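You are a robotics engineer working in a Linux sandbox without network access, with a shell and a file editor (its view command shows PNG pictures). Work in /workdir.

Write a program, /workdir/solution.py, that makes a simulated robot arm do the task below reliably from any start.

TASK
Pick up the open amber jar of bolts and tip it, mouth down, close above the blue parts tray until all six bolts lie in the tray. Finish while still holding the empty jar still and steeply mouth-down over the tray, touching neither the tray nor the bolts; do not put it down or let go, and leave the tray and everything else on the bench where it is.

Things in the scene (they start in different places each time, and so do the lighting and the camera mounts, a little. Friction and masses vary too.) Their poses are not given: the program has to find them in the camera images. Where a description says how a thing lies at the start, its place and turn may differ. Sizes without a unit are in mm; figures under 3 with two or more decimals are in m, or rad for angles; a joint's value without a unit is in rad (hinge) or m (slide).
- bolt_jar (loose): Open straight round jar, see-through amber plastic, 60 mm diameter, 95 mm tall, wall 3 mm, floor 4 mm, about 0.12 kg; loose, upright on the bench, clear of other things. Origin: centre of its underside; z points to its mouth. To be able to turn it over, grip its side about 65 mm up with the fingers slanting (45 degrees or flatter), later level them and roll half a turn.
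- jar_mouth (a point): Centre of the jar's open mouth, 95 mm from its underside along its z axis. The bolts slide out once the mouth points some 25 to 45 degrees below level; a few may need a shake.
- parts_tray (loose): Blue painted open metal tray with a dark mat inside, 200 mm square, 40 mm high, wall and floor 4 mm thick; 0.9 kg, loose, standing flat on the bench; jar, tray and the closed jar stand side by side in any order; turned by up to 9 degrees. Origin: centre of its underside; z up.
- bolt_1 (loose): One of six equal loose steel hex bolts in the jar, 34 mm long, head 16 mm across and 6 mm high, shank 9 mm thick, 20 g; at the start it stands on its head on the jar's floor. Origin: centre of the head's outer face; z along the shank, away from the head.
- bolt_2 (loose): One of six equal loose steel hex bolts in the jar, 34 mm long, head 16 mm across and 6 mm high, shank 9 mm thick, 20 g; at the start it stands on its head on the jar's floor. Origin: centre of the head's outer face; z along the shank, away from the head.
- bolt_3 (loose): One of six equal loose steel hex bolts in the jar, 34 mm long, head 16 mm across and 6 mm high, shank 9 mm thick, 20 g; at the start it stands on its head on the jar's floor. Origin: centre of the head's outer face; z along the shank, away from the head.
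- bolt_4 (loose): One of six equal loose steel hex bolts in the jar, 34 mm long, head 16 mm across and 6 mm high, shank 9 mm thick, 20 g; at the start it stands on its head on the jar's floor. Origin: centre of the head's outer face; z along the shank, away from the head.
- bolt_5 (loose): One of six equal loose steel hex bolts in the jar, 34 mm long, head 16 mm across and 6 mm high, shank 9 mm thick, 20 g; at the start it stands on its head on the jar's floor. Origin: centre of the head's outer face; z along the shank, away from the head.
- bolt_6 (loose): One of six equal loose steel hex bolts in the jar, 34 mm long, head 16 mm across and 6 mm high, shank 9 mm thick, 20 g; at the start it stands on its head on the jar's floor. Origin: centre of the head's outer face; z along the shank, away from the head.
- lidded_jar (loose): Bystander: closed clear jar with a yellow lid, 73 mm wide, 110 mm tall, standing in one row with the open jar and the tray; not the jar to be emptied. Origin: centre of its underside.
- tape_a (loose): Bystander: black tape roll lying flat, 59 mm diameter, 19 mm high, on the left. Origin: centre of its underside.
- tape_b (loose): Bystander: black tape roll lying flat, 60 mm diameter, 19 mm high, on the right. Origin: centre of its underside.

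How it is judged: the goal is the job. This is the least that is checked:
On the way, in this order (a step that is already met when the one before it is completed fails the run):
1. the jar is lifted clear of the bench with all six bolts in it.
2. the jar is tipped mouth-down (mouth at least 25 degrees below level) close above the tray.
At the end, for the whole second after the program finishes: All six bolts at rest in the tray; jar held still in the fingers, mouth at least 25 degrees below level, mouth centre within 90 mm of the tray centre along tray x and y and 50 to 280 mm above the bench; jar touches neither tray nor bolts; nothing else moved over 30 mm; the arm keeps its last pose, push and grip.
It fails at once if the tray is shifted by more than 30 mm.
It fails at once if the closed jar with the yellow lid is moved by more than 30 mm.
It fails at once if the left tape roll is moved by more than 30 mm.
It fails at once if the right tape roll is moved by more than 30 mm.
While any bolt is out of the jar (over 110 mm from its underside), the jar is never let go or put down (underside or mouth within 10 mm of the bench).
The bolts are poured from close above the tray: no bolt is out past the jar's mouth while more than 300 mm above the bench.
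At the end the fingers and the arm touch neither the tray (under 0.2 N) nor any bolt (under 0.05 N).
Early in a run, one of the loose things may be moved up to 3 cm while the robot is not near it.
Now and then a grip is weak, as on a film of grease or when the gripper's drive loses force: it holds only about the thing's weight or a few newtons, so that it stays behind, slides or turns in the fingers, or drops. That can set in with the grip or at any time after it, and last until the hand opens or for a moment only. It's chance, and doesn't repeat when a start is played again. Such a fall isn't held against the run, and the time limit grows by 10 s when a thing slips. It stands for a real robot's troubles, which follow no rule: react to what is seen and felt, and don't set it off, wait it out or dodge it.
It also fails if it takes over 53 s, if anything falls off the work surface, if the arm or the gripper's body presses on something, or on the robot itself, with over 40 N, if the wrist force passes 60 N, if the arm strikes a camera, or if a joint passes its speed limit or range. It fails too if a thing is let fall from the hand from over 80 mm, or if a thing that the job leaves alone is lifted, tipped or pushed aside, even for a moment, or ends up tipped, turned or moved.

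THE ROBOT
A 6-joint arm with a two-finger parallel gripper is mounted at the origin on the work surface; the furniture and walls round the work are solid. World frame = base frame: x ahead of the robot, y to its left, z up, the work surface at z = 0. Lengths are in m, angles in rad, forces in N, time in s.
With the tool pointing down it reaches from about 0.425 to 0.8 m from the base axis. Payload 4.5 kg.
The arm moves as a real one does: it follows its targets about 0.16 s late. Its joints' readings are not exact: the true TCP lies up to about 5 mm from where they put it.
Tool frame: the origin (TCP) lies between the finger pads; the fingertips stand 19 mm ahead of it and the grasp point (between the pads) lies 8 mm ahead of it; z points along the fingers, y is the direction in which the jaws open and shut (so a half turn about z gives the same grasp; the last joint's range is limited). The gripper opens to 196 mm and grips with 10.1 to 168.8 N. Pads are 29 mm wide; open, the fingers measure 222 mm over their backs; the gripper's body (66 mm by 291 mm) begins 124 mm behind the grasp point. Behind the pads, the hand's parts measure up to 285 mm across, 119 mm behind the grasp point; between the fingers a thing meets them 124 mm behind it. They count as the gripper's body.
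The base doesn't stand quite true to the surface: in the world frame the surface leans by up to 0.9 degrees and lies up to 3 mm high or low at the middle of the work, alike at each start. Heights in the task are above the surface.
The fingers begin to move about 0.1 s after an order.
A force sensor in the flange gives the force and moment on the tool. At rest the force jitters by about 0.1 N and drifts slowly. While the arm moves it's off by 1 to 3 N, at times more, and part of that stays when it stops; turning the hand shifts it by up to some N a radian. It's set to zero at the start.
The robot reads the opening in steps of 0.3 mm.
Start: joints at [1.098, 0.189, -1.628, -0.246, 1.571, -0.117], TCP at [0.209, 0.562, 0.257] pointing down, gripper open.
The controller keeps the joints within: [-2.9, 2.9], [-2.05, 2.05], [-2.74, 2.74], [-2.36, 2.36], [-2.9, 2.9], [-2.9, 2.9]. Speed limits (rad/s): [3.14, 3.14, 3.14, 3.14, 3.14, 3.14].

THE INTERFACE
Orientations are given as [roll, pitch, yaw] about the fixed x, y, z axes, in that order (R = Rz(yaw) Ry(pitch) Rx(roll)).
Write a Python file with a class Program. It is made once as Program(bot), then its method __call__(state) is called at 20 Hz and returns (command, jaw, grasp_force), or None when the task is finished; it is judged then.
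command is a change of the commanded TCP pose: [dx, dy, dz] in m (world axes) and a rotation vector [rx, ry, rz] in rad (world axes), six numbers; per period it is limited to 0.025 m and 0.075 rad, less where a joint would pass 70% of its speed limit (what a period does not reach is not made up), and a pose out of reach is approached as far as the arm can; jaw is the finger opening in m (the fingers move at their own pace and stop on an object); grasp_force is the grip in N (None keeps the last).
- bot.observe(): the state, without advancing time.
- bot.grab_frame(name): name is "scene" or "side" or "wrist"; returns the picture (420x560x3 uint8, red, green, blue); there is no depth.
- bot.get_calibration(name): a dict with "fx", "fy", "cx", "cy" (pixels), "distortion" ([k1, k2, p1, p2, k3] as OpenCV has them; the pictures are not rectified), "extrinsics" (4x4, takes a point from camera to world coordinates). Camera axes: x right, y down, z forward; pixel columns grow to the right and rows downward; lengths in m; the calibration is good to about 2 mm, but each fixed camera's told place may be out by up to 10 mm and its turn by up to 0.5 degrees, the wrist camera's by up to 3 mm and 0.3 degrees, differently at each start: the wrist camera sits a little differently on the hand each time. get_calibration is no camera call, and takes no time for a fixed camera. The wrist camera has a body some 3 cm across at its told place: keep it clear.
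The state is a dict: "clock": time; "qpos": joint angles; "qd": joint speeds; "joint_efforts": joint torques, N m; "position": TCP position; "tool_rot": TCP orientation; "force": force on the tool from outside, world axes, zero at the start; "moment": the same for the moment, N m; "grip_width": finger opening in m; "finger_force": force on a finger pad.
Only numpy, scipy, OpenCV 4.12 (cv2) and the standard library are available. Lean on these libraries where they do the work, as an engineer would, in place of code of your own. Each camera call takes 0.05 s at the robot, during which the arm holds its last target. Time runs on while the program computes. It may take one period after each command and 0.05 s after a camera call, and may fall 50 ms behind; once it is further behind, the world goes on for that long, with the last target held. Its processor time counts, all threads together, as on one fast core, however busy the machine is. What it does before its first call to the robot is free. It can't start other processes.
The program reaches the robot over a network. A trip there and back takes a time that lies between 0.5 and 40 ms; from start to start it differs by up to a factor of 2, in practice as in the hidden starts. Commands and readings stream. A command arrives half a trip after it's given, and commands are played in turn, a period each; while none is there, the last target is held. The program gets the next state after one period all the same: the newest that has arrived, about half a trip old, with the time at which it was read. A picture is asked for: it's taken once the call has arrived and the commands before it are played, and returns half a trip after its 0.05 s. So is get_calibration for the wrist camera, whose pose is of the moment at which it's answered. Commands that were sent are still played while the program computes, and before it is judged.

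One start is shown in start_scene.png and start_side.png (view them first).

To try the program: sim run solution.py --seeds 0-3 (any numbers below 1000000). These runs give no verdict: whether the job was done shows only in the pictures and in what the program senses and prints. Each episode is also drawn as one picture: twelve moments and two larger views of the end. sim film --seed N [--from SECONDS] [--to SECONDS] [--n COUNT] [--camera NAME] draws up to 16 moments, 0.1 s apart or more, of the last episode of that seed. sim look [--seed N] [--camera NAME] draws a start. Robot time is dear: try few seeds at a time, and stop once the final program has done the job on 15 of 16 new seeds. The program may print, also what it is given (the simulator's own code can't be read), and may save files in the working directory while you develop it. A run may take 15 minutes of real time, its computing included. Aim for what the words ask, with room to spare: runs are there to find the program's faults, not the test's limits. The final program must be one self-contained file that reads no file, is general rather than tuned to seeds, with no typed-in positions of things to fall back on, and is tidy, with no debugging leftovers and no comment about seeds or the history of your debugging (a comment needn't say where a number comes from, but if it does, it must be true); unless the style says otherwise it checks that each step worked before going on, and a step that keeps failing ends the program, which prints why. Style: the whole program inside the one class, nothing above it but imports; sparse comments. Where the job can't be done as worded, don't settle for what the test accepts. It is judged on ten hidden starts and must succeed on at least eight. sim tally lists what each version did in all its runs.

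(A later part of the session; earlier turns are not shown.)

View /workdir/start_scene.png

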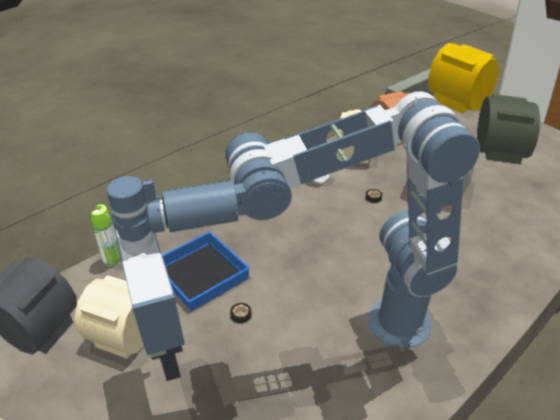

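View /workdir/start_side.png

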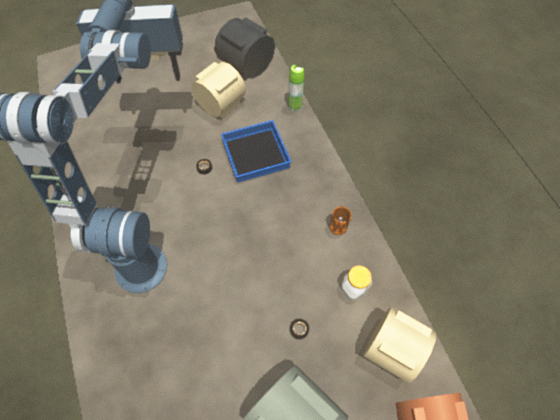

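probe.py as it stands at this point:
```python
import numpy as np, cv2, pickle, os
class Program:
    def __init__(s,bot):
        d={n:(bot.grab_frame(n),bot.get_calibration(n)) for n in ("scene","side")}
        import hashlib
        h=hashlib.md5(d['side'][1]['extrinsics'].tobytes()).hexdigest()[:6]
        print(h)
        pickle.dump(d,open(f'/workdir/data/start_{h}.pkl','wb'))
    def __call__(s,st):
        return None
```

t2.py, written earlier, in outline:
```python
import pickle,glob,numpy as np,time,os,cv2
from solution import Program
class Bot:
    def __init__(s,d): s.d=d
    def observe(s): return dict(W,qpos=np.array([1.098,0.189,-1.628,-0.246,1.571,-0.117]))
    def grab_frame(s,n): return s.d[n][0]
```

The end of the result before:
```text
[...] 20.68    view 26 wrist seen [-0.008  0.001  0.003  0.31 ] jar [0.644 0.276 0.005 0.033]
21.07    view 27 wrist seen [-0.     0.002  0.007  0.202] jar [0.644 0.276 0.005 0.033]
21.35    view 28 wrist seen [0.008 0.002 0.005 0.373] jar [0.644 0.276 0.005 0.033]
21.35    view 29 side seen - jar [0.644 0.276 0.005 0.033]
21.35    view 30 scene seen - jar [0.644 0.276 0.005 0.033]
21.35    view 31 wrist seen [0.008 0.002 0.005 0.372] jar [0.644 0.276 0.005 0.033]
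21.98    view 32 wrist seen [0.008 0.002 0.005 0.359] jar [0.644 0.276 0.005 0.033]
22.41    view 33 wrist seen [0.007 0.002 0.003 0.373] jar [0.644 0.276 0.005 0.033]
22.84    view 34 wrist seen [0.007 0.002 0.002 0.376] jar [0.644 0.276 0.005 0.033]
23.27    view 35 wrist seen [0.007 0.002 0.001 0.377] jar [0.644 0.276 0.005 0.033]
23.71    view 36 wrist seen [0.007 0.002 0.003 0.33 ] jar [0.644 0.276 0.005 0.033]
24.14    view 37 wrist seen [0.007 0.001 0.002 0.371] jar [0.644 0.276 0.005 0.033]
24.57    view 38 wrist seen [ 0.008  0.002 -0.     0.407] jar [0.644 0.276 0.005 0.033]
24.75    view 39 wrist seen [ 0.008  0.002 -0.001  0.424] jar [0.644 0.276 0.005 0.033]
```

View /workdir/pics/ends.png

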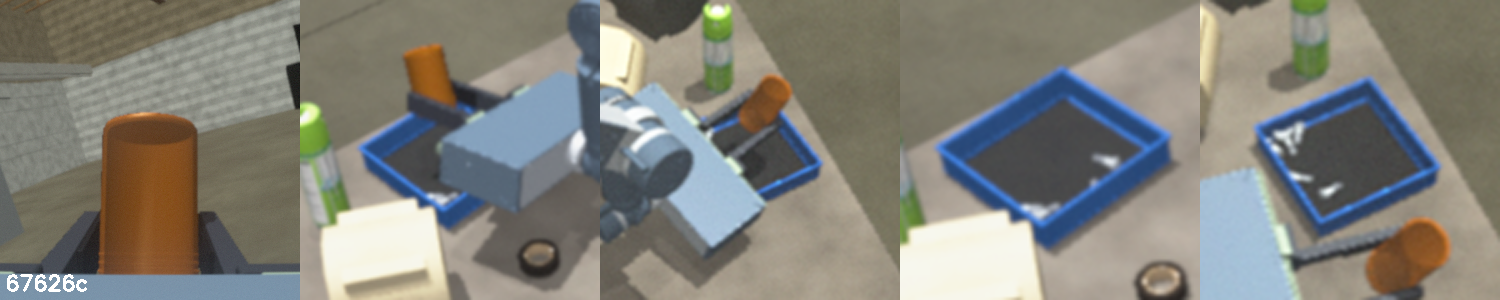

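```bash
cd /workdir; sed -n '1,48p;215,400p' solution.py; awk 'length>120' solution.py; python3 -m pyflakes solution.py 2>&1 | head
```

```bash
cd /workdir; sim run solution.py --seeds 100-107
```

```text
import cv2
import numpy as np
from scipy.interpolate import PchipInterpolator
from scipy.optimize import least_squares
from scipy.spatial.transform import Rotation


class Program:
    """Grips the jar from the side, carries it to the tray and rolls it mouth-down."""

    class Failed(Exception):
        pass

    class Slipped(Exception):
        pass

    SHOULDER, UPPER, FORE, OFFSET, WRIST, TOOL = 0.2644, 0.3739, 0.3106, 0.0701, 0.2245, 0.2986
    LIMITS = np.array([2.9, 2.05, 2.74, 2.36, 2.9, 2.9]) - 0.03
    BODY_ROW = 268  # below this row the gripper's body may hide the wrist camera's view
    PAD, GRIP_HEIGHT, SLANT = 0.006, 0.062, np.radians(20)
    OPEN, GRIP_FORCE = 0.12, 70.0
    LANE = 0.44  # the hand stays this near the middle of the bench
    COLOURS = {"jar": ((5, 115, 35), (19, 255, 255)),
               "tray": ((102, 125, 45), (118, 255, 255)),
               "lid": ((21, 100, 130), (33, 255, 255))}

    def __init__(self, bot):
        self.bot = bot
        self.state = bot.observe()
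        self.q = np.array(self.state["qpos"])
        self.jaw = self.OPEN
        self.cameras = {name: bot.get_calibration(name) for name in ("side", "scene", "wrist")}
        self.mount = np.linalg.inv(self.tool_pose()) @ self.cameras["wrist"]["extrinsics"]
        self.shapes = {"jar": self.cylinder(0.03, 0, 0.095),
                       "lid": self.cylinder(0.034, 0.096, 0.11),
                       "tray": self.grid([-0.1, 0.1], [-0.1, 0.1], [0, 0.04])}
        self.things = {}
        self.grasp = None
        self.held = None  # the jar in the tool frame: x, y, z of its gripped point, and its lean
        self.lean_error = 0.0
        self.steps = self.job()

    def __call__(self, state):
        self.state = state
        try:
            return next(self.steps, None)
        except self.Failed as why:
            print("Stopped:", why)
        inside = self.in_hand(self.cylinder(0.021, 0.02, 0.07), self.held) @ to_camera[:3, :3].T + to_camera[:3, 3]
        pixels = cv2.projectPoints(inside, np.zeros(3), np.zeros(3), view["K"], view["distortion"])[0]
        region = np.zeros(view["hsv"].shape[:2], np.uint8)
        cv2.fillConvexPoly(region, cv2.convexHull(pixels.astype(np.int32)), 1)
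        region[self.BODY_ROW:] = 0
        light = cv2.cvtColor(cv2.cvtColor(view["hsv"], cv2.COLOR_HSV2RGB), cv2.COLOR_RGB2GRAY)
        light = cv2.GaussianBlur(light.astype(np.float32), (0, 0), 1.5)
        edges = np.abs(cv2.Sobel(light, cv2.CV_32F, 0, 1, scale=1 / 8)) > 0.7
        return edges[region > 0].mean() if region.any() else 0.0

    # Planning

    def clearance(self, path, holding):
        """Least room along a joint path, to the bench, the things on it and the robot's own base."""
        if not (np.abs(path) < self.LIMITS).all() or np.abs(np.diff(path, axis=0)).max() > 1:
            return -1.0
        pos, rot = self.forward(path)
        half = 0.013 + (0.03 if holding else self.OPEN / 2)
        parts = [(self.grid([-0.033, 0.033], np.linspace(-0.146, 0.146, 9), [-0.111, -0.18, -0.245]), 0),
                 (self.grid([-0.015, 0.015], [-half, half], [0.019, -0.03, -0.075]), 0),
                 (self.mount[None, :3, 3], 0.02),
                 (self.grid([0], [0], [-0.27, -0.3, -0.335]), 0.045)]
        if holding:
            parts.append((self.in_hand(self.shapes["jar"][::5], self.held), 0))
        radius = np.concatenate([np.full(len(p), r) for p, r in parts])
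        p = np.vstack([p for p, _ in parts]) @ rot.transpose(0, 2, 1) + pos[:, None]
        lid, tray = self.things["lid"], self.things["tray"]
        from_wall = np.abs(((p - tray[:3]) @ self.turn("zy", tray[3], 0))[..., :2]).max(-1) - 0.098
        solids = [(np.linalg.norm(p[..., :2] - lid[:2], axis=-1) - 0.055, p[..., 2] - 0.115),
                  (np.abs(from_wall) - 0.015, p[..., 2] - 0.04),
                  (np.linalg.norm(p[..., :2], axis=-1) - 0.11, p[..., 2] - 0.6)]
        room = np.min([np.maximum(*s) for s in solids] + [p[..., 2] - 0.015, self.LANE - np.abs(p[..., 1])], 0)
        return (room - radius).min()

    def roomiest(self, options, what, holding):
        """Picks from (keys, cost) options; room beyond 3 cm earns nothing, and a straight wrist is preferred."""
        best, best_score = None, -np.inf
        for keys, cost in sorted(options, key=lambda option: option[1]):
            if 0.03 - cost < best_score:
                break
            path = self.joints(keys, 5 if len(keys) > 4 else 12)
            room = self.clearance(path, holding)
            score = min(room, 0.03) - cost - 0.006 * np.abs(path[:, 4] + np.pi / 2).max()
            if room > 0.008 and score > best_score:
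                best, best_score = keys, score
        if best is None:
            raise self.Failed(f"no clear way to {what}")
        return best

    @staticmethod
    def headings(place):
        return np.arctan2(place[1], place[0]) + np.radians(np.arange(-54, 55, 6))

    def plan_grasp(self):
        """The pose from which the jar is sighted, and the grasp."""
        jar, options = self.things["jar"], []
        for extra, lift, heading in self.grid(np.radians([0, 8, 16, 24]), [0, 0.009], self.headings(jar)):
            grasp = np.r_[jar[:2], self.GRIP_HEIGHT + lift, heading, self.SLANT + extra, 0]
            above = grasp + [-0.02 * np.cos(heading), -0.02 * np.sin(heading), 0.068, 0, 0, 0]
            options.append((np.array([self.at_height(above, 0.22), above, grasp]), 0.08 * extra + 1.5 * lift))
        return self.roomiest(options, "grip the jar", holding=False)[1:]

    def over_tray(self, heights, heading, slants, rolls):
        """Keys that put the mouth just short of the tray's centre, so that the bolts land about there."""
        rot = self.attitude(heading, slants, rolls)
        aim = rot @ (self.in_hand([0, 0, 0.13], self.held) - [0, 0, self.PAD])
        points = self.things["tray"][:2] - aim[:, :2]
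        return np.column_stack(np.broadcast_arrays(*points.T, heights, heading, slants, rolls))

    def plan_pour(self):
        """The fingers dip while the wide hand stands on end, which keeps the mouth low, and level out last."""
        tray, options = self.things["tray"], []
        rolls = np.radians([0, 45, 85, 120, 140, 152, 163])
        for dip, height, cost in ((30, 0.122, 0), (20, 0.145, 0.007), (20, 0.18, 0.02), (20, 0.23, 0.035)):
            slants = np.radians([20, dip, dip, dip, 0.9 * dip, 0.5 * dip, 0])
            heights = height + np.array([0.012, 0.006, 0, 0, 0, 0, 0])
            for side in (-1, 1):
                for heading in self.headings(tray):
                    keys = self.over_tray(heights, heading, slants, side * rolls)
                    outward = max(0, abs(keys[3, 1]) - self.LANE + 0.13)
                    options.append((keys, cost + 0.5 * outward))
        return self.roomiest(options, "pour", holding=True)

    def plan_transfer(self, goal, lowest):
        start = self.here()
        options = [(np.array([self.at_height(start, z), self.at_height(goal, z), goal]), 0.05 * z)
                   for z in lowest + np.array([0, 0.035, 0.07, 0.11])]
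        return self.roomiest(options, "cross the bench", holding=self.held is not None)

    def plan_set_down(self, upright):
        tray, options = self.things["tray"], []
        for dx, dy, swing in self.grid(np.arange(-6, 7) * 0.02, np.arange(-6, 7) * 0.02, [0, -0.3, 0.3]):
            spot = upright + [dx, dy, 0, swing, 0, 0]
            from_wall = np.abs(((spot[:3] - tray[:3]) @ self.turn("zy", tray[3], 0))[:2]).max() - 0.1
            if abs(from_wall) > 0.06 and spot[0] < max(tray[0], self.grasp[0]) + 0.03:
                keys = np.array([upright, spot, self.at_height(spot, self.GRIP_HEIGHT + 0.005)])
                options.append((keys, 0.3 * np.hypot(dx, dy) + 0.02 * abs(swing)))
        options.sort(key=lambda option: option[1])
        return self.roomiest(options[:90], "set the jar down", holding=False)[:2]

    def plan_aim(self):
        """Turns a jar that has shifted in the fingers mouth-down over the tray again."""
        start, options = self.here(), []
        for roll in (np.copysign(np.radians(163), start[5]), 0):
            for slant in np.radians(np.arange(-30, 61, 10)):
                down = -np.arcsin(self.jar_axis(self.attitude(start[3], slant, roll))[2])
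                lowest = max(0.122, self.hang(np.r_[start[:4], slant, roll]) + 0.075)
                for height in np.arange(lowest, 0.26, 0.02) if down > np.radians(30) else ():
                    goal = self.over_tray(height, start[3], np.array([slant]), roll)[0]
                    top = max(height, start[2], 0.2 if abs(roll - start[5]) > 1 else 0)
                    keys = np.array([self.at_height(start, top), self.at_height(goal, top), goal])
                    options.append((keys, 0.05 * max(0, np.radians(60) - down) + 0.2 * height))
        return self.roomiest(options, "turn the jar mouth-down", holding=True)

    # Motion

    def command(self, q):
        (p0, r0), (p1, r1) = self.forward(self.q), self.forward(q)
        self.q = q
        return np.r_[p1 - p0, Rotation.from_matrix(r1 @ r0.T).as_rotvec()], self.jaw, self.GRIP_FORCE

    def wait(self, seconds):
        for _ in range(round(seconds / 0.05)):
            yield self.command(self.q)

    def follow(self, path, pace, watch=False, touch=False, ramp=8):
        """Follows a joint path from the present target; pace is the share of top speed."""
        path = np.vstack([self.q, path])
        if not (np.abs(path) < self.LIMITS + 0.02).all():
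            raise self.Failed("a pose is out of reach")
        pos, rot = self.forward(path)
        turns = Rotation.from_matrix(rot[1:] @ rot[:-1].transpose(0, 2, 1)).magnitude()
        periods = np.max([np.abs(np.diff(path, axis=0)).max(1) / 0.08, turns / 0.065,
                          np.linalg.norm(np.diff(pos, axis=0), axis=1) / 0.02], 0) / pace
        clock = np.r_[0, np.cumsum(periods + 1e-6)]
        speed = np.convolve(np.ones(int(np.ceil(clock[-1]))), np.hanning(ramp + 2)[1:-1])
        force = np.array(self.state["force"])
        for i, t in enumerate(np.cumsum(speed) / speed.sum() * clock[-1]):
            if touch and self.state["force"][2] - force[2] > 6:
                yield self.command(np.array(self.state["qpos"]))
                return
            if np.linalg.norm(self.state["force"] - force) > 25:
                raise self.Failed("the hand met something")
            if watch and (i % 7 == 6 or not self.gripping()):
                self.check_grip()
            yield self.command(np.array([np.interp(t, clock, joint) for joint in path.T]))

    def move(self, keys, pace, **options):
        yield from self.follow(self.joints([self.here(), *keys]), pace, **options)

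    def flip_wrist(self, goal):
        """With the hand raised, joint 5 crosses zero, where the wrist is singular, while the others stand still."""
        goal = self.joints([goal])[0]
        middle = (self.q + goal) / 2 + [0, 0, 0.35, 0.35, 0, 0]
        keys = np.array([self.q, middle, middle, goal])
        keys[1:3, 4] = 0.25, -0.25
        yield from self.follow(PchipInterpolator([0, 1, 1.3, 2.3], keys)(np.linspace(0, 2.3, 60)), 1.0)
        yield from self.wait(0.5)
        if np.abs(self.state["qpos"] - self.q).max() > 0.3:
            raise self.Failed("the wrist did not turn over")
        self.q = np.array(self.state["qpos"])

    # Holding the jar

    def gripping(self):
        return 0.055 < self.state["grip_width"] < 0.066 and self.state["finger_force"] > 0.8 * self.GRIP_FORCE

    @staticmethod
    def shifted(held, before):
        return abs(held[0] - before[0]) > 0.004 or abs(held[3] - before[3]) > 0.18

    def check_grip(self):
        if not self.gripping():
            raise self.Slipped(f"the fingers press with {self.state['finger_force']:.0f} N "
                               f"at {1000 * self.state['grip_width']:.0f} mm")
        seen = self.jar_in_hand(self.look("wrist"))
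        # An upright jar cannot slide upward: if it seems to have, its base is hidden.
        if seen is not None and seen[0] > self.held[0] - 0.003 and self.shifted(seen, self.held):
            raise self.Slipped("the jar moved in the fingers")

    def refresh_grip(self):
        """Measures anew how the jar sits; False if the hand is empty."""
        if self.state["grip_width"] < 0.05:
            return False
        seen = self.jar_in_hand(self.look("wrist"))
        if seen is not None:
```

```text
seed 100: ran (21.7 s, 0.1 s of it while the program computed)
  peaks (forces smoothed over 0.04 s; joint_speed as a share of its limit): {'wrist_N': 4.54, 'joint_speed': 0.47}
  printed:
    Poor grip at 7.8 s: the fingers press with 3 N at 58 mm
    Jar empty; mouth 64 degrees down, 94 mm up, 14 mm from the tray's centre
seed 101: ran (10.15 s, 0.15 s of it while the program computed)
  peaks (forces smoothed over 0.04 s; joint_speed as a share of its limit): {'wrist_N': 3.51, 'joint_speed': 0.47}
  printed:
    Stopped: no clear way to pour
seed 102: ran (19.06 s, 0.07 s of it while the program computed)
  peaks (forces smoothed over 0.04 s; joint_speed as a share of its limit): {'wrist_N': 4.68, 'joint_speed': 0.44}
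  printed:
    Jar empty; mouth 65 degrees down, 92 mm up, 17 mm from the tray's centre
seed 103: ran (19.6 s, 0.07 s of it while the program computed)
  peaks (forces smoothed over 0.04 s; joint_speed as a share of its limit): {'wrist_N': 4.57, 'joint_speed': 0.47}
  printed:
    Jar empty; mouth 63 degrees down, 92 mm up, 14 mm from the tray's centre
seed 104: ran (19.65 s, 0.16 s of it while the program computed)
  peaks (forces smoothed over 0.04 s; joint_speed as a share of its limit): {'wrist_N': 4.67, 'joint_speed': 0.5}
  printed:
    Jar empty; mouth 65 degrees down, 92 mm up, 15 mm from the tray's centre
seed 105: ran (20.31 s, 0.19 s of it while the program computed)
  peaks (forces smoothed over 0.04 s; joint_speed as a share of its limit): {'wrist_N': 4.91, 'joint_speed': 0.44}
  printed:
    Jar empty; mouth 63 degrees down, 93 mm up, 14 mm from the tray's centre
seed 106: ran (6.24 s, 0.21 s of it while the program computed)
  peaks (forces smoothed over 0.04 s; joint_speed as a share of its limit): {'wrist_N': 2.59, 'joint_speed': 0.46}
  printed:
    Stopped: no clear way to grip the jar
seed 107: ran (19.35 s, 0.14 s of it while the program computed)
  peaks (forces smoothed over 0.04 s; joint_speed as a share of its limit): {'wrist_N': 4.41, 'joint_speed': 0.48}
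  printed:
    Jar empty; mouth 62 degrees down, 93 mm up, 11 mm from the tray's centre
seed 100 drawn, picture: /workdir/pics/film_43_100.png
seed 101 drawn, picture: /workdir/pics/film_43_101.png
seed 102 drawn, picture: /workdir/pics/film_43_102.png
seed 103 drawn, picture: /workdir/pics/film_43_103.png
seed 104 drawn, picture: /workdir/pics/film_43_104.png
seed 105 drawn, picture: /workdir/pics/film_43_105.png
seed 106 drawn, picture: /workdir/pics/film_43_106.png
seed 107 drawn, picture: /workdir/pics/film_43_107.png
8 run
```

View /workdir/pics/film_43_101.png

View /workdir/pics/film_43_106.png

```bash
cd /workdir; sim run probe.py --seeds 101-101 | grep -v peaks;  sim run probe.py --seeds 106-106 | grep -v peaks;  sim run probe.py --seeds 200-223 | grep -v peaks | tr -d '\n'; echo; cat > t5.py <<'E'
from t2 import *
for f in sorted(glob.glob('data/start_*'),key=os.path.getmtime):
    p=Program(Bot(pickle.load(open(f,'rb')))); m=p.survey(*p.shapes); o=''
    try:
        g=p.plan_grasp(); p.held=np.array([0,0,p.PAD,g[1,4]]); o+=f"g {g[1,2:5]} {p.clearance(p.joints(g),False):.3f} "
        k=p.plan_pour(); o+=f"p {k[3,1:]} {p.clearance(p.joints(k),True):.3f}"; p.q=p.joints([g[1]])[0]; tr=p.plan_transfer(k[0],.135); o+=f" t {tr[0,2]:.3f}"
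    except Exception as e: o+=' !!!! '+str(e)
    print(f[-10:-4],m,*[f"{k}{v[:2]}" for k,v in p.things.items()],o)
E
python3 t5.py
```

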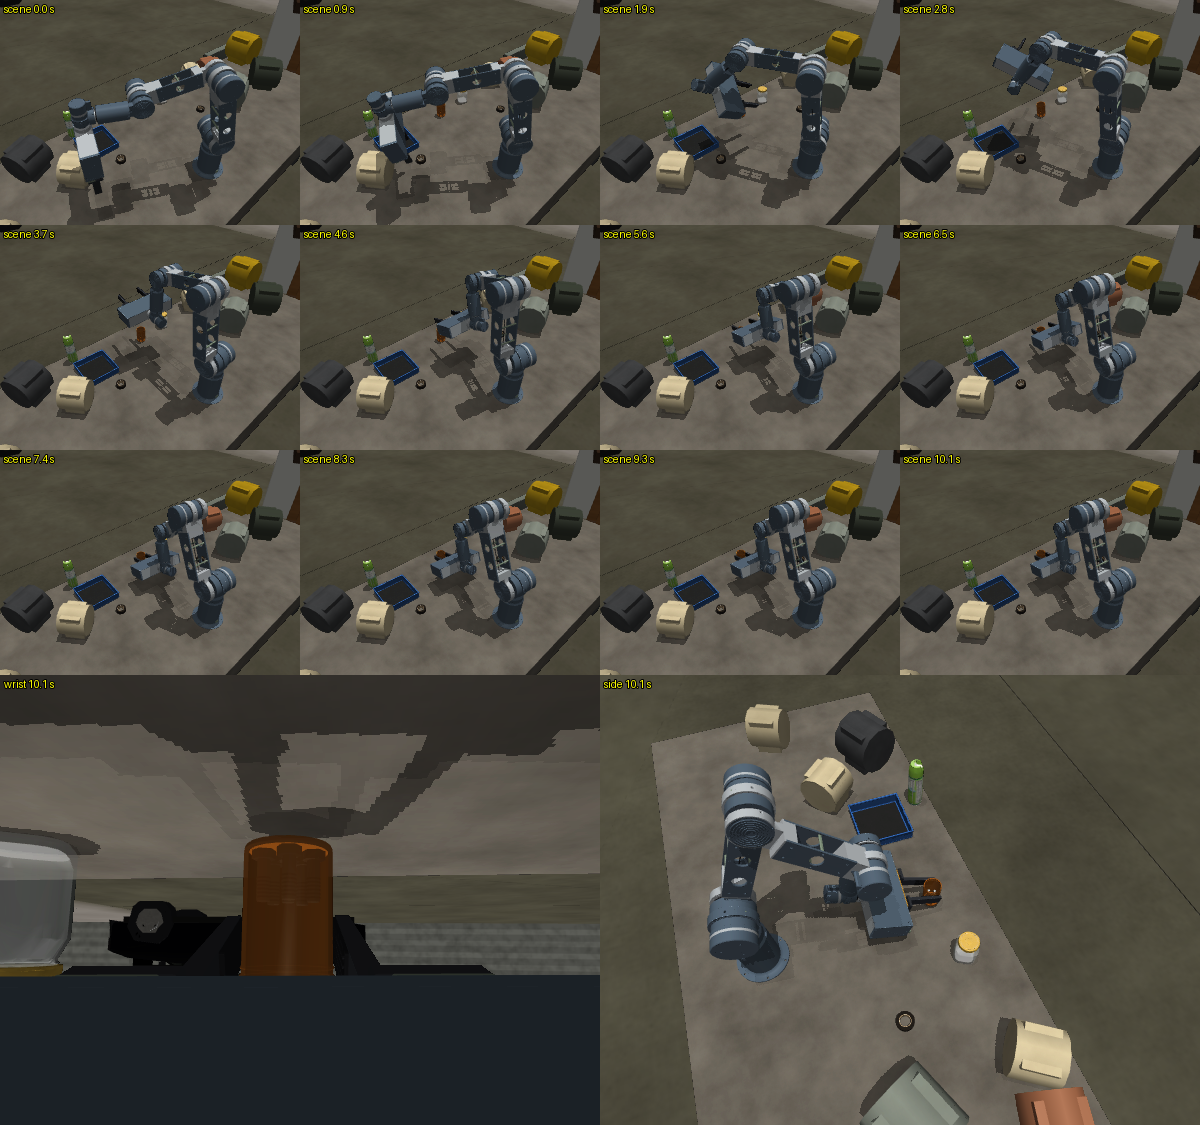

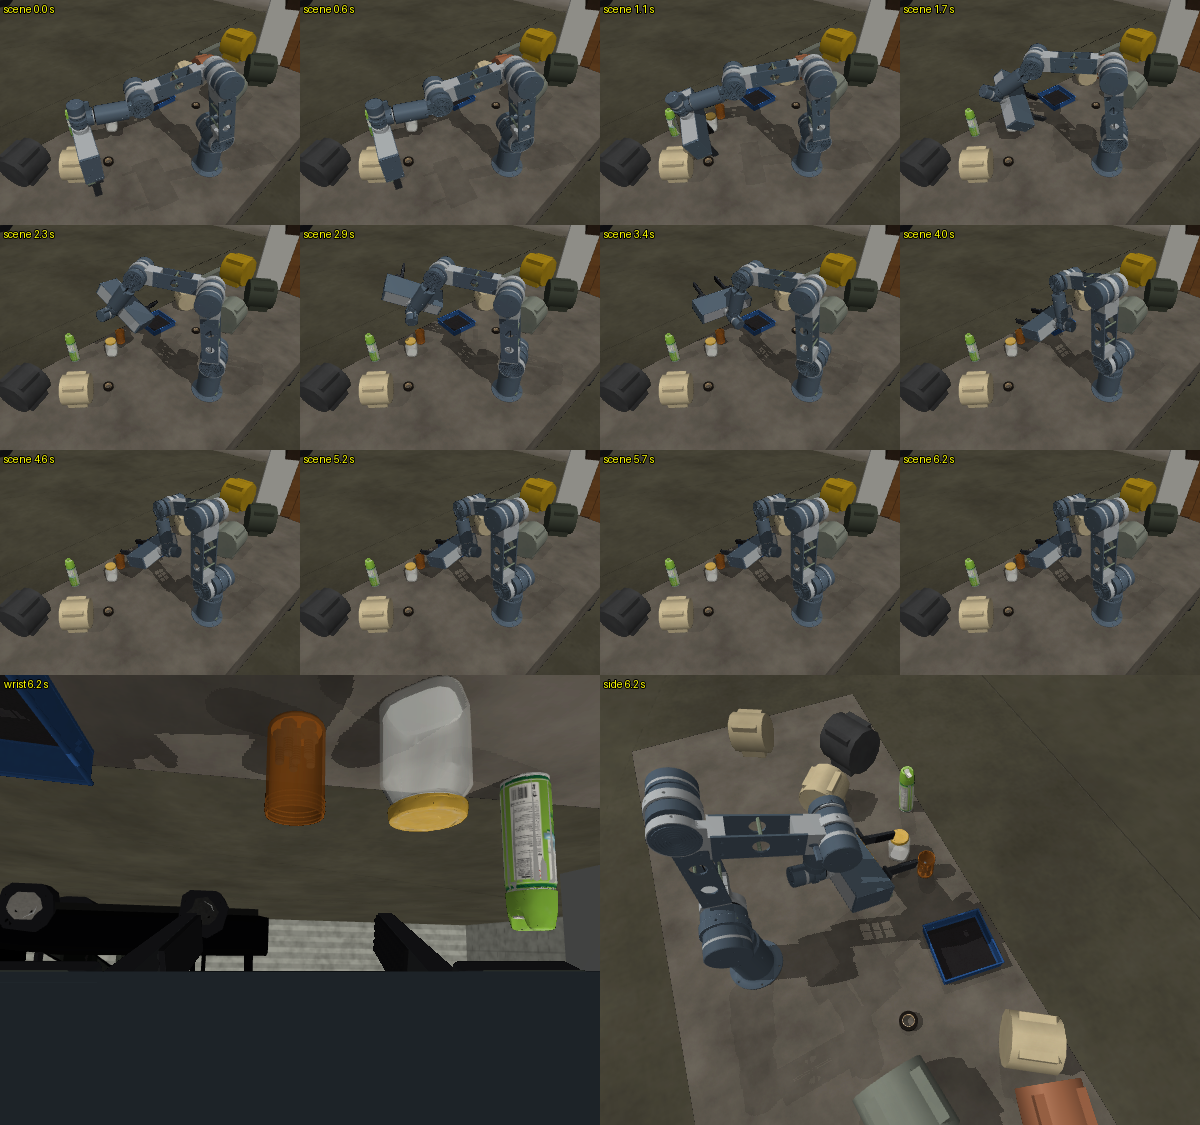

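```text
seed 101: ran (1.47 s)
  printed:
    5cb430
1 run
seed 106: ran (1.47 s)
  printed:
    dbff61
1 run
seed 200: ran (1.44 s)  printed:    2b213fseed 201: ran (1.47 s)  printed:    9bb3a4seed 202: ran (1.44 s)  printed:    ccfec7seed 203: ran (1.47 s)  printed:    dd6f31seed 204: ran (1.45 s)  printed:    4f9052seed 205: ran (1.45 s)  printed:    8c8857seed 206: ran (1.47 s)  printed:    82abffseed 207: ran (1.46 s)  printed:    7294e2seed 208: ran (1.47 s)  printed:    8860ddseed 209: ran (1.44 s)  printed:    5f7b0fseed 210: ran (1.47 s)  printed:    6726c0seed 211: ran (1.44 s)  printed:    533fabseed 212: ran (1.45 s)  printed:    11ffb0seed 213: ran (1.46 s)  printed:    f93ac9seed 214: ran (1.46 s)  printed:    c82d91seed 215: ran (1.44 s)  printed:    f7d7edseed 216: ran (1.47 s)  printed:    71f01cseed 217: ran (1.46 s)  printed:    b8f0d4seed 218: ran (1.47 s)  printed:    1cba64seed 219: ran (1.47 s)  printed:    abfe9eseed 220: ran (1.44 s)  printed:    98bf45seed 221: ran (1.47 s)  printed:    192bedseed 222: ran (1.47 s)  printed:    8698f9seed 223: ran (1.44 s)  printed:    c6f57724 run
dbf3de [] jar[ 0.581 -0.226] lid[0.561 0.004] tray[0.65  0.292] g [ 0.062 -0.161  0.349] 0.028 p [ 0.241  0.122  0.108  0.524 -2.094] 0.012 t 0.205
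f058c9 [] jar[0.584 0.341] lid[ 0.466 -0.239] tray[ 0.631 -0.138] g [0.062 0.633 0.349] 0.028 p [-0.115  0.122 -0.634  0.524  2.094] 0.012 t 0.135
bffe50 [] jar[0.507 0.048] lid[ 0.636 -0.27 ] tray[0.602 0.321] g [ 0.062 -0.116  0.349] 0.028 p [ 0.309  0.122  0.804  0.524 -2.094] 0.014 t 0.135
8f6194 [] jar[0.499 0.36 ] lid[ 0.541 -0.273] tray[0.659 0.094] g [0.062 1.044 0.349] 0.028 p [0.16  0.122 0.456 0.524 2.094] 0.022 t 0.135
fbe554 [] jar[0.543 0.073] lid[0.545 0.253] tray[ 0.629 -0.117] g [0.062 0.763 0.349] 0.020 p [-0.183  0.122 -0.708  0.524 -2.094] 0.022 t 0.135
33cc85 [] jar[0.698 0.002] lid[0.679 0.309] tray[ 0.651 -0.282] g [ 0.062 -0.102  0.349] 0.028 p [-0.231  0.122 -0.095  0.524  2.094] 0.017 t 0.135
70a6a0 [] jar[ 0.646 -0.207] lid[ 0.644 -0.035] tray[0.64  0.218] g [ 0.062 -0.101  0.349] 0.028 p [0.284 0.122 0.433 0.524 2.094] 0.023 t 0.245
8dde25 [] jar[0.56  0.049] lid[ 0.577 -0.231] tray[0.551 0.264] g [0.062 0.087 0.349] 0.028 p [ 0.214  0.122  0.132  0.524 -2.094] 0.017 t 0.135
5516c5 [] jar[0.602 0.047] lid[ 0.613 -0.245] tray[0.645 0.298] g [ 0.062 -0.027  0.349] 0.028 p [ 0.252  0.122  0.223  0.524 -2.094] 0.015 t 0.135
b05d47 [] jar[ 0.547 -0.14 ] lid[0.596 0.294] tray[0.64  0.103] g [ 0.062 -0.356  0.349] 0.028 p [ 0.045  0.122 -0.05   0.524 -2.094] 0.018 t 0.135
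67626c [] jar[0.469 0.102] lid[ 0.619 -0.242] tray[0.625 0.317] g [ 0.062 -0.1    0.349] 0.028 p [ 0.278  0.122  0.365  0.524 -2.094] 0.012 t 0.135
747c08 [] jar[ 0.603 -0.155] lid[0.545 0.292] tray[0.653 0.1  ] g [ 0.062 -0.357  0.349] 0.028 p [0.166 0.122 0.466 0.524 2.094] 0.022 t 0.135
5cb430 [] jar[ 0.599 -0.01 ] lid[ 0.625 -0.235] tray[0.55  0.386] g [ 0.062 -0.121  0.349] 0.028 p [ 0.373  0.145  0.821  0.349 -2.094] 0.009 t 0.135
dbff61 [] jar[0.658 0.098] lid[0.604 0.211] tray[ 0.639 -0.221]  !!!! no clear way to grip the jar
dd6f31 [] jar[0.552 0.217] lid[ 0.646 -0.264] tray[ 0.558 -0.011] g [0.062 0.27  0.349] 0.028 p [-0.077  0.122 -0.543  0.524 -2.094] 0.023 t 0.135
ccfec7 [] jar[0.629 0.193] lid[ 0.631 -0.212] tray[ 0.504 -0.063] g [0.062 0.193 0.349] 0.028 p [-0.128  0.122 -0.438  0.524 -2.094] 0.020 t 0.135
2b213f [] jar[ 0.553 -0.233] lid[0.606 0.297] tray[ 0.536 -0.006] g [ 0.062 -0.503  0.349] 0.028 p [-0.072  0.122 -0.536  0.524 -2.094] 0.023 t 0.135
9bb3a4 [] jar[0.6   0.154] lid[ 0.643 -0.222] tray[ 0.596 -0.036] g [0.062 0.67  0.349] 0.020 p [0.021 0.122 0.044 0.524 2.094] 0.018 t 0.135
4f9052 [] jar[0.457 0.345] lid[ 0.638 -0.001] tray[ 0.648 -0.252] g [0.062 0.752 0.349] 0.028 p [-0.318  0.122 -0.58   0.524 -2.094] 0.017 t 0.205
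8c8857 [] jar[ 0.481 -0.007] lid[0.568 0.253] tray[ 0.635 -0.158] g [ 0.062 -0.329  0.349] 0.028 p [-0.224  0.122 -0.662  0.524 -2.094] 0.022 t 0.135
82abff [] jar[0.53 0.15] lid[ 0.631 -0.003] tray[ 0.551 -0.214] g [0.062 0.17  0.349] 0.028 p [-0.279  0.122 -0.475  0.524 -2.094] 0.022 t 0.245
7294e2 [] jar[0.631 0.122] lid[ 0.621 -0.275] tray[0.6   0.341] g [0.062 0.086 0.349] 0.028 p [ 0.311  0.122  0.518  0.524 -2.094] 0.011 t 0.135
5f7b0f [] jar[ 0.691 -0.096] lid[ 0.59  -0.286] tray[0.586 0.335] g [ 0.062 -0.347  0.349] 0.028 p [ 0.299  0.122  0.415  0.524 -2.094] 0.011 t 0.135
8860dd [] jar[0.548 0.403] lid[ 0.701 -0.26 ] tray[ 0.557 -0.041]  !!!! no clear way to grip the jar
6726c0 [] jar[0.451 0.166] lid[0.646 0.021] tray[ 0.563 -0.181] g [0.062 0.039 0.349] 0.028 p [-0.247  0.122 -0.521  0.524 -2.094] 0.023 t 0.135
533fab [] jar[ 0.538 -0.17 ] lid[0.555 0.262] tray[0.591 0.077] g [ 0.062 -0.411  0.349] 0.028 p [ 0.019  0.122 -0.079  0.524 -2.094] 0.018 t 0.135
11ffb0 [] jar[0.653 0.167] lid[ 0.637 -0.259] tray[ 0.509 -0.092] g [0.062 0.145 0.349] 0.028 p [-0.158  0.122 -0.493  0.524 -2.094] 0.023 t 0.135
f93ac9 [] jar[ 0.658 -0.06 ] lid[0.602 0.26 ] tray[ 0.644 -0.267] g [ 0.062 -0.614  0.349] 0.027 p [-0.219  0.122 -0.183  0.524  2.094] 0.017 t 0.135
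c82d91 [] jar[ 0.701 -0.023] lid[ 0.613 -0.286] tray[0.583 0.188] g [ 0.062 -0.138  0.349] 0.020 p [0.253 0.122 0.416 0.524 2.094] 0.022 t 0.135
f7d7ed ['lid', 'tray'] jar[ 0.627 -0.249]  !!!! 'lid'
71f01c [] jar[0.533 0.356] lid[ 0.542 -0.05 ] tray[ 0.646 -0.22 ] g [0.062 1.008 0.349] 0.028 p [-0.276  0.122 -0.014  0.524 -2.094] 0.006 t 0.205
b8f0d4 [] jar[ 0.594 -0.191] lid[ 0.638 -0.032] tray[0.517 0.24 ] g [ 0.062 -0.312  0.349] 0.028 p [0.306 0.122 0.644 0.524 2.094] 0.022 t 0.245
1cba64 [] jar[0.588 0.259] lid[ 0.699 -0.264] tray[ 0.554 -0.094] g [0.062 0.31  0.349] 0.028 p [-0.159  0.122 -0.691  0.524 -2.094] 0.022 t 0.135
abfe9e [] jar[ 0.678 -0.157] lid[ 0.641 -0.006] tray[0.597 0.303] g [0.062 0.191 0.349] 0.028 p [ 0.283  0.122  0.679  0.524 -2.094] 0.016 t 0.245
98bf45 [] jar[0.603 0.168] lid[0.589 0.036] tray[ 0.615 -0.173]  !!!! no clear way to grip the jar
192bed [] jar[ 0.548 -0.262] lid[0.583 0.028] tray[0.644 0.226] g [ 0.062 -0.55   0.349] 0.028 p [0.282 0.122 0.023 0.524 2.094] 0.018 t 0.205
8698f9 [] jar[0.638 0.279] lid[ 0.595 -0.027] tray[ 0.636 -0.322] g [0.062 0.308 0.349] 0.028 p [-0.289  0.122 -0.469  0.524  2.094] 0.011 t 0.245
c6f577 [] jar[ 0.628 -0.225] lid[0.628 0.055] tray[0.612 0.294] g [ 0.062 -0.449  0.349] 0.028 p [ 0.244  0.122  0.133  0.524 -2.094] 0.015 t 0.205
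```

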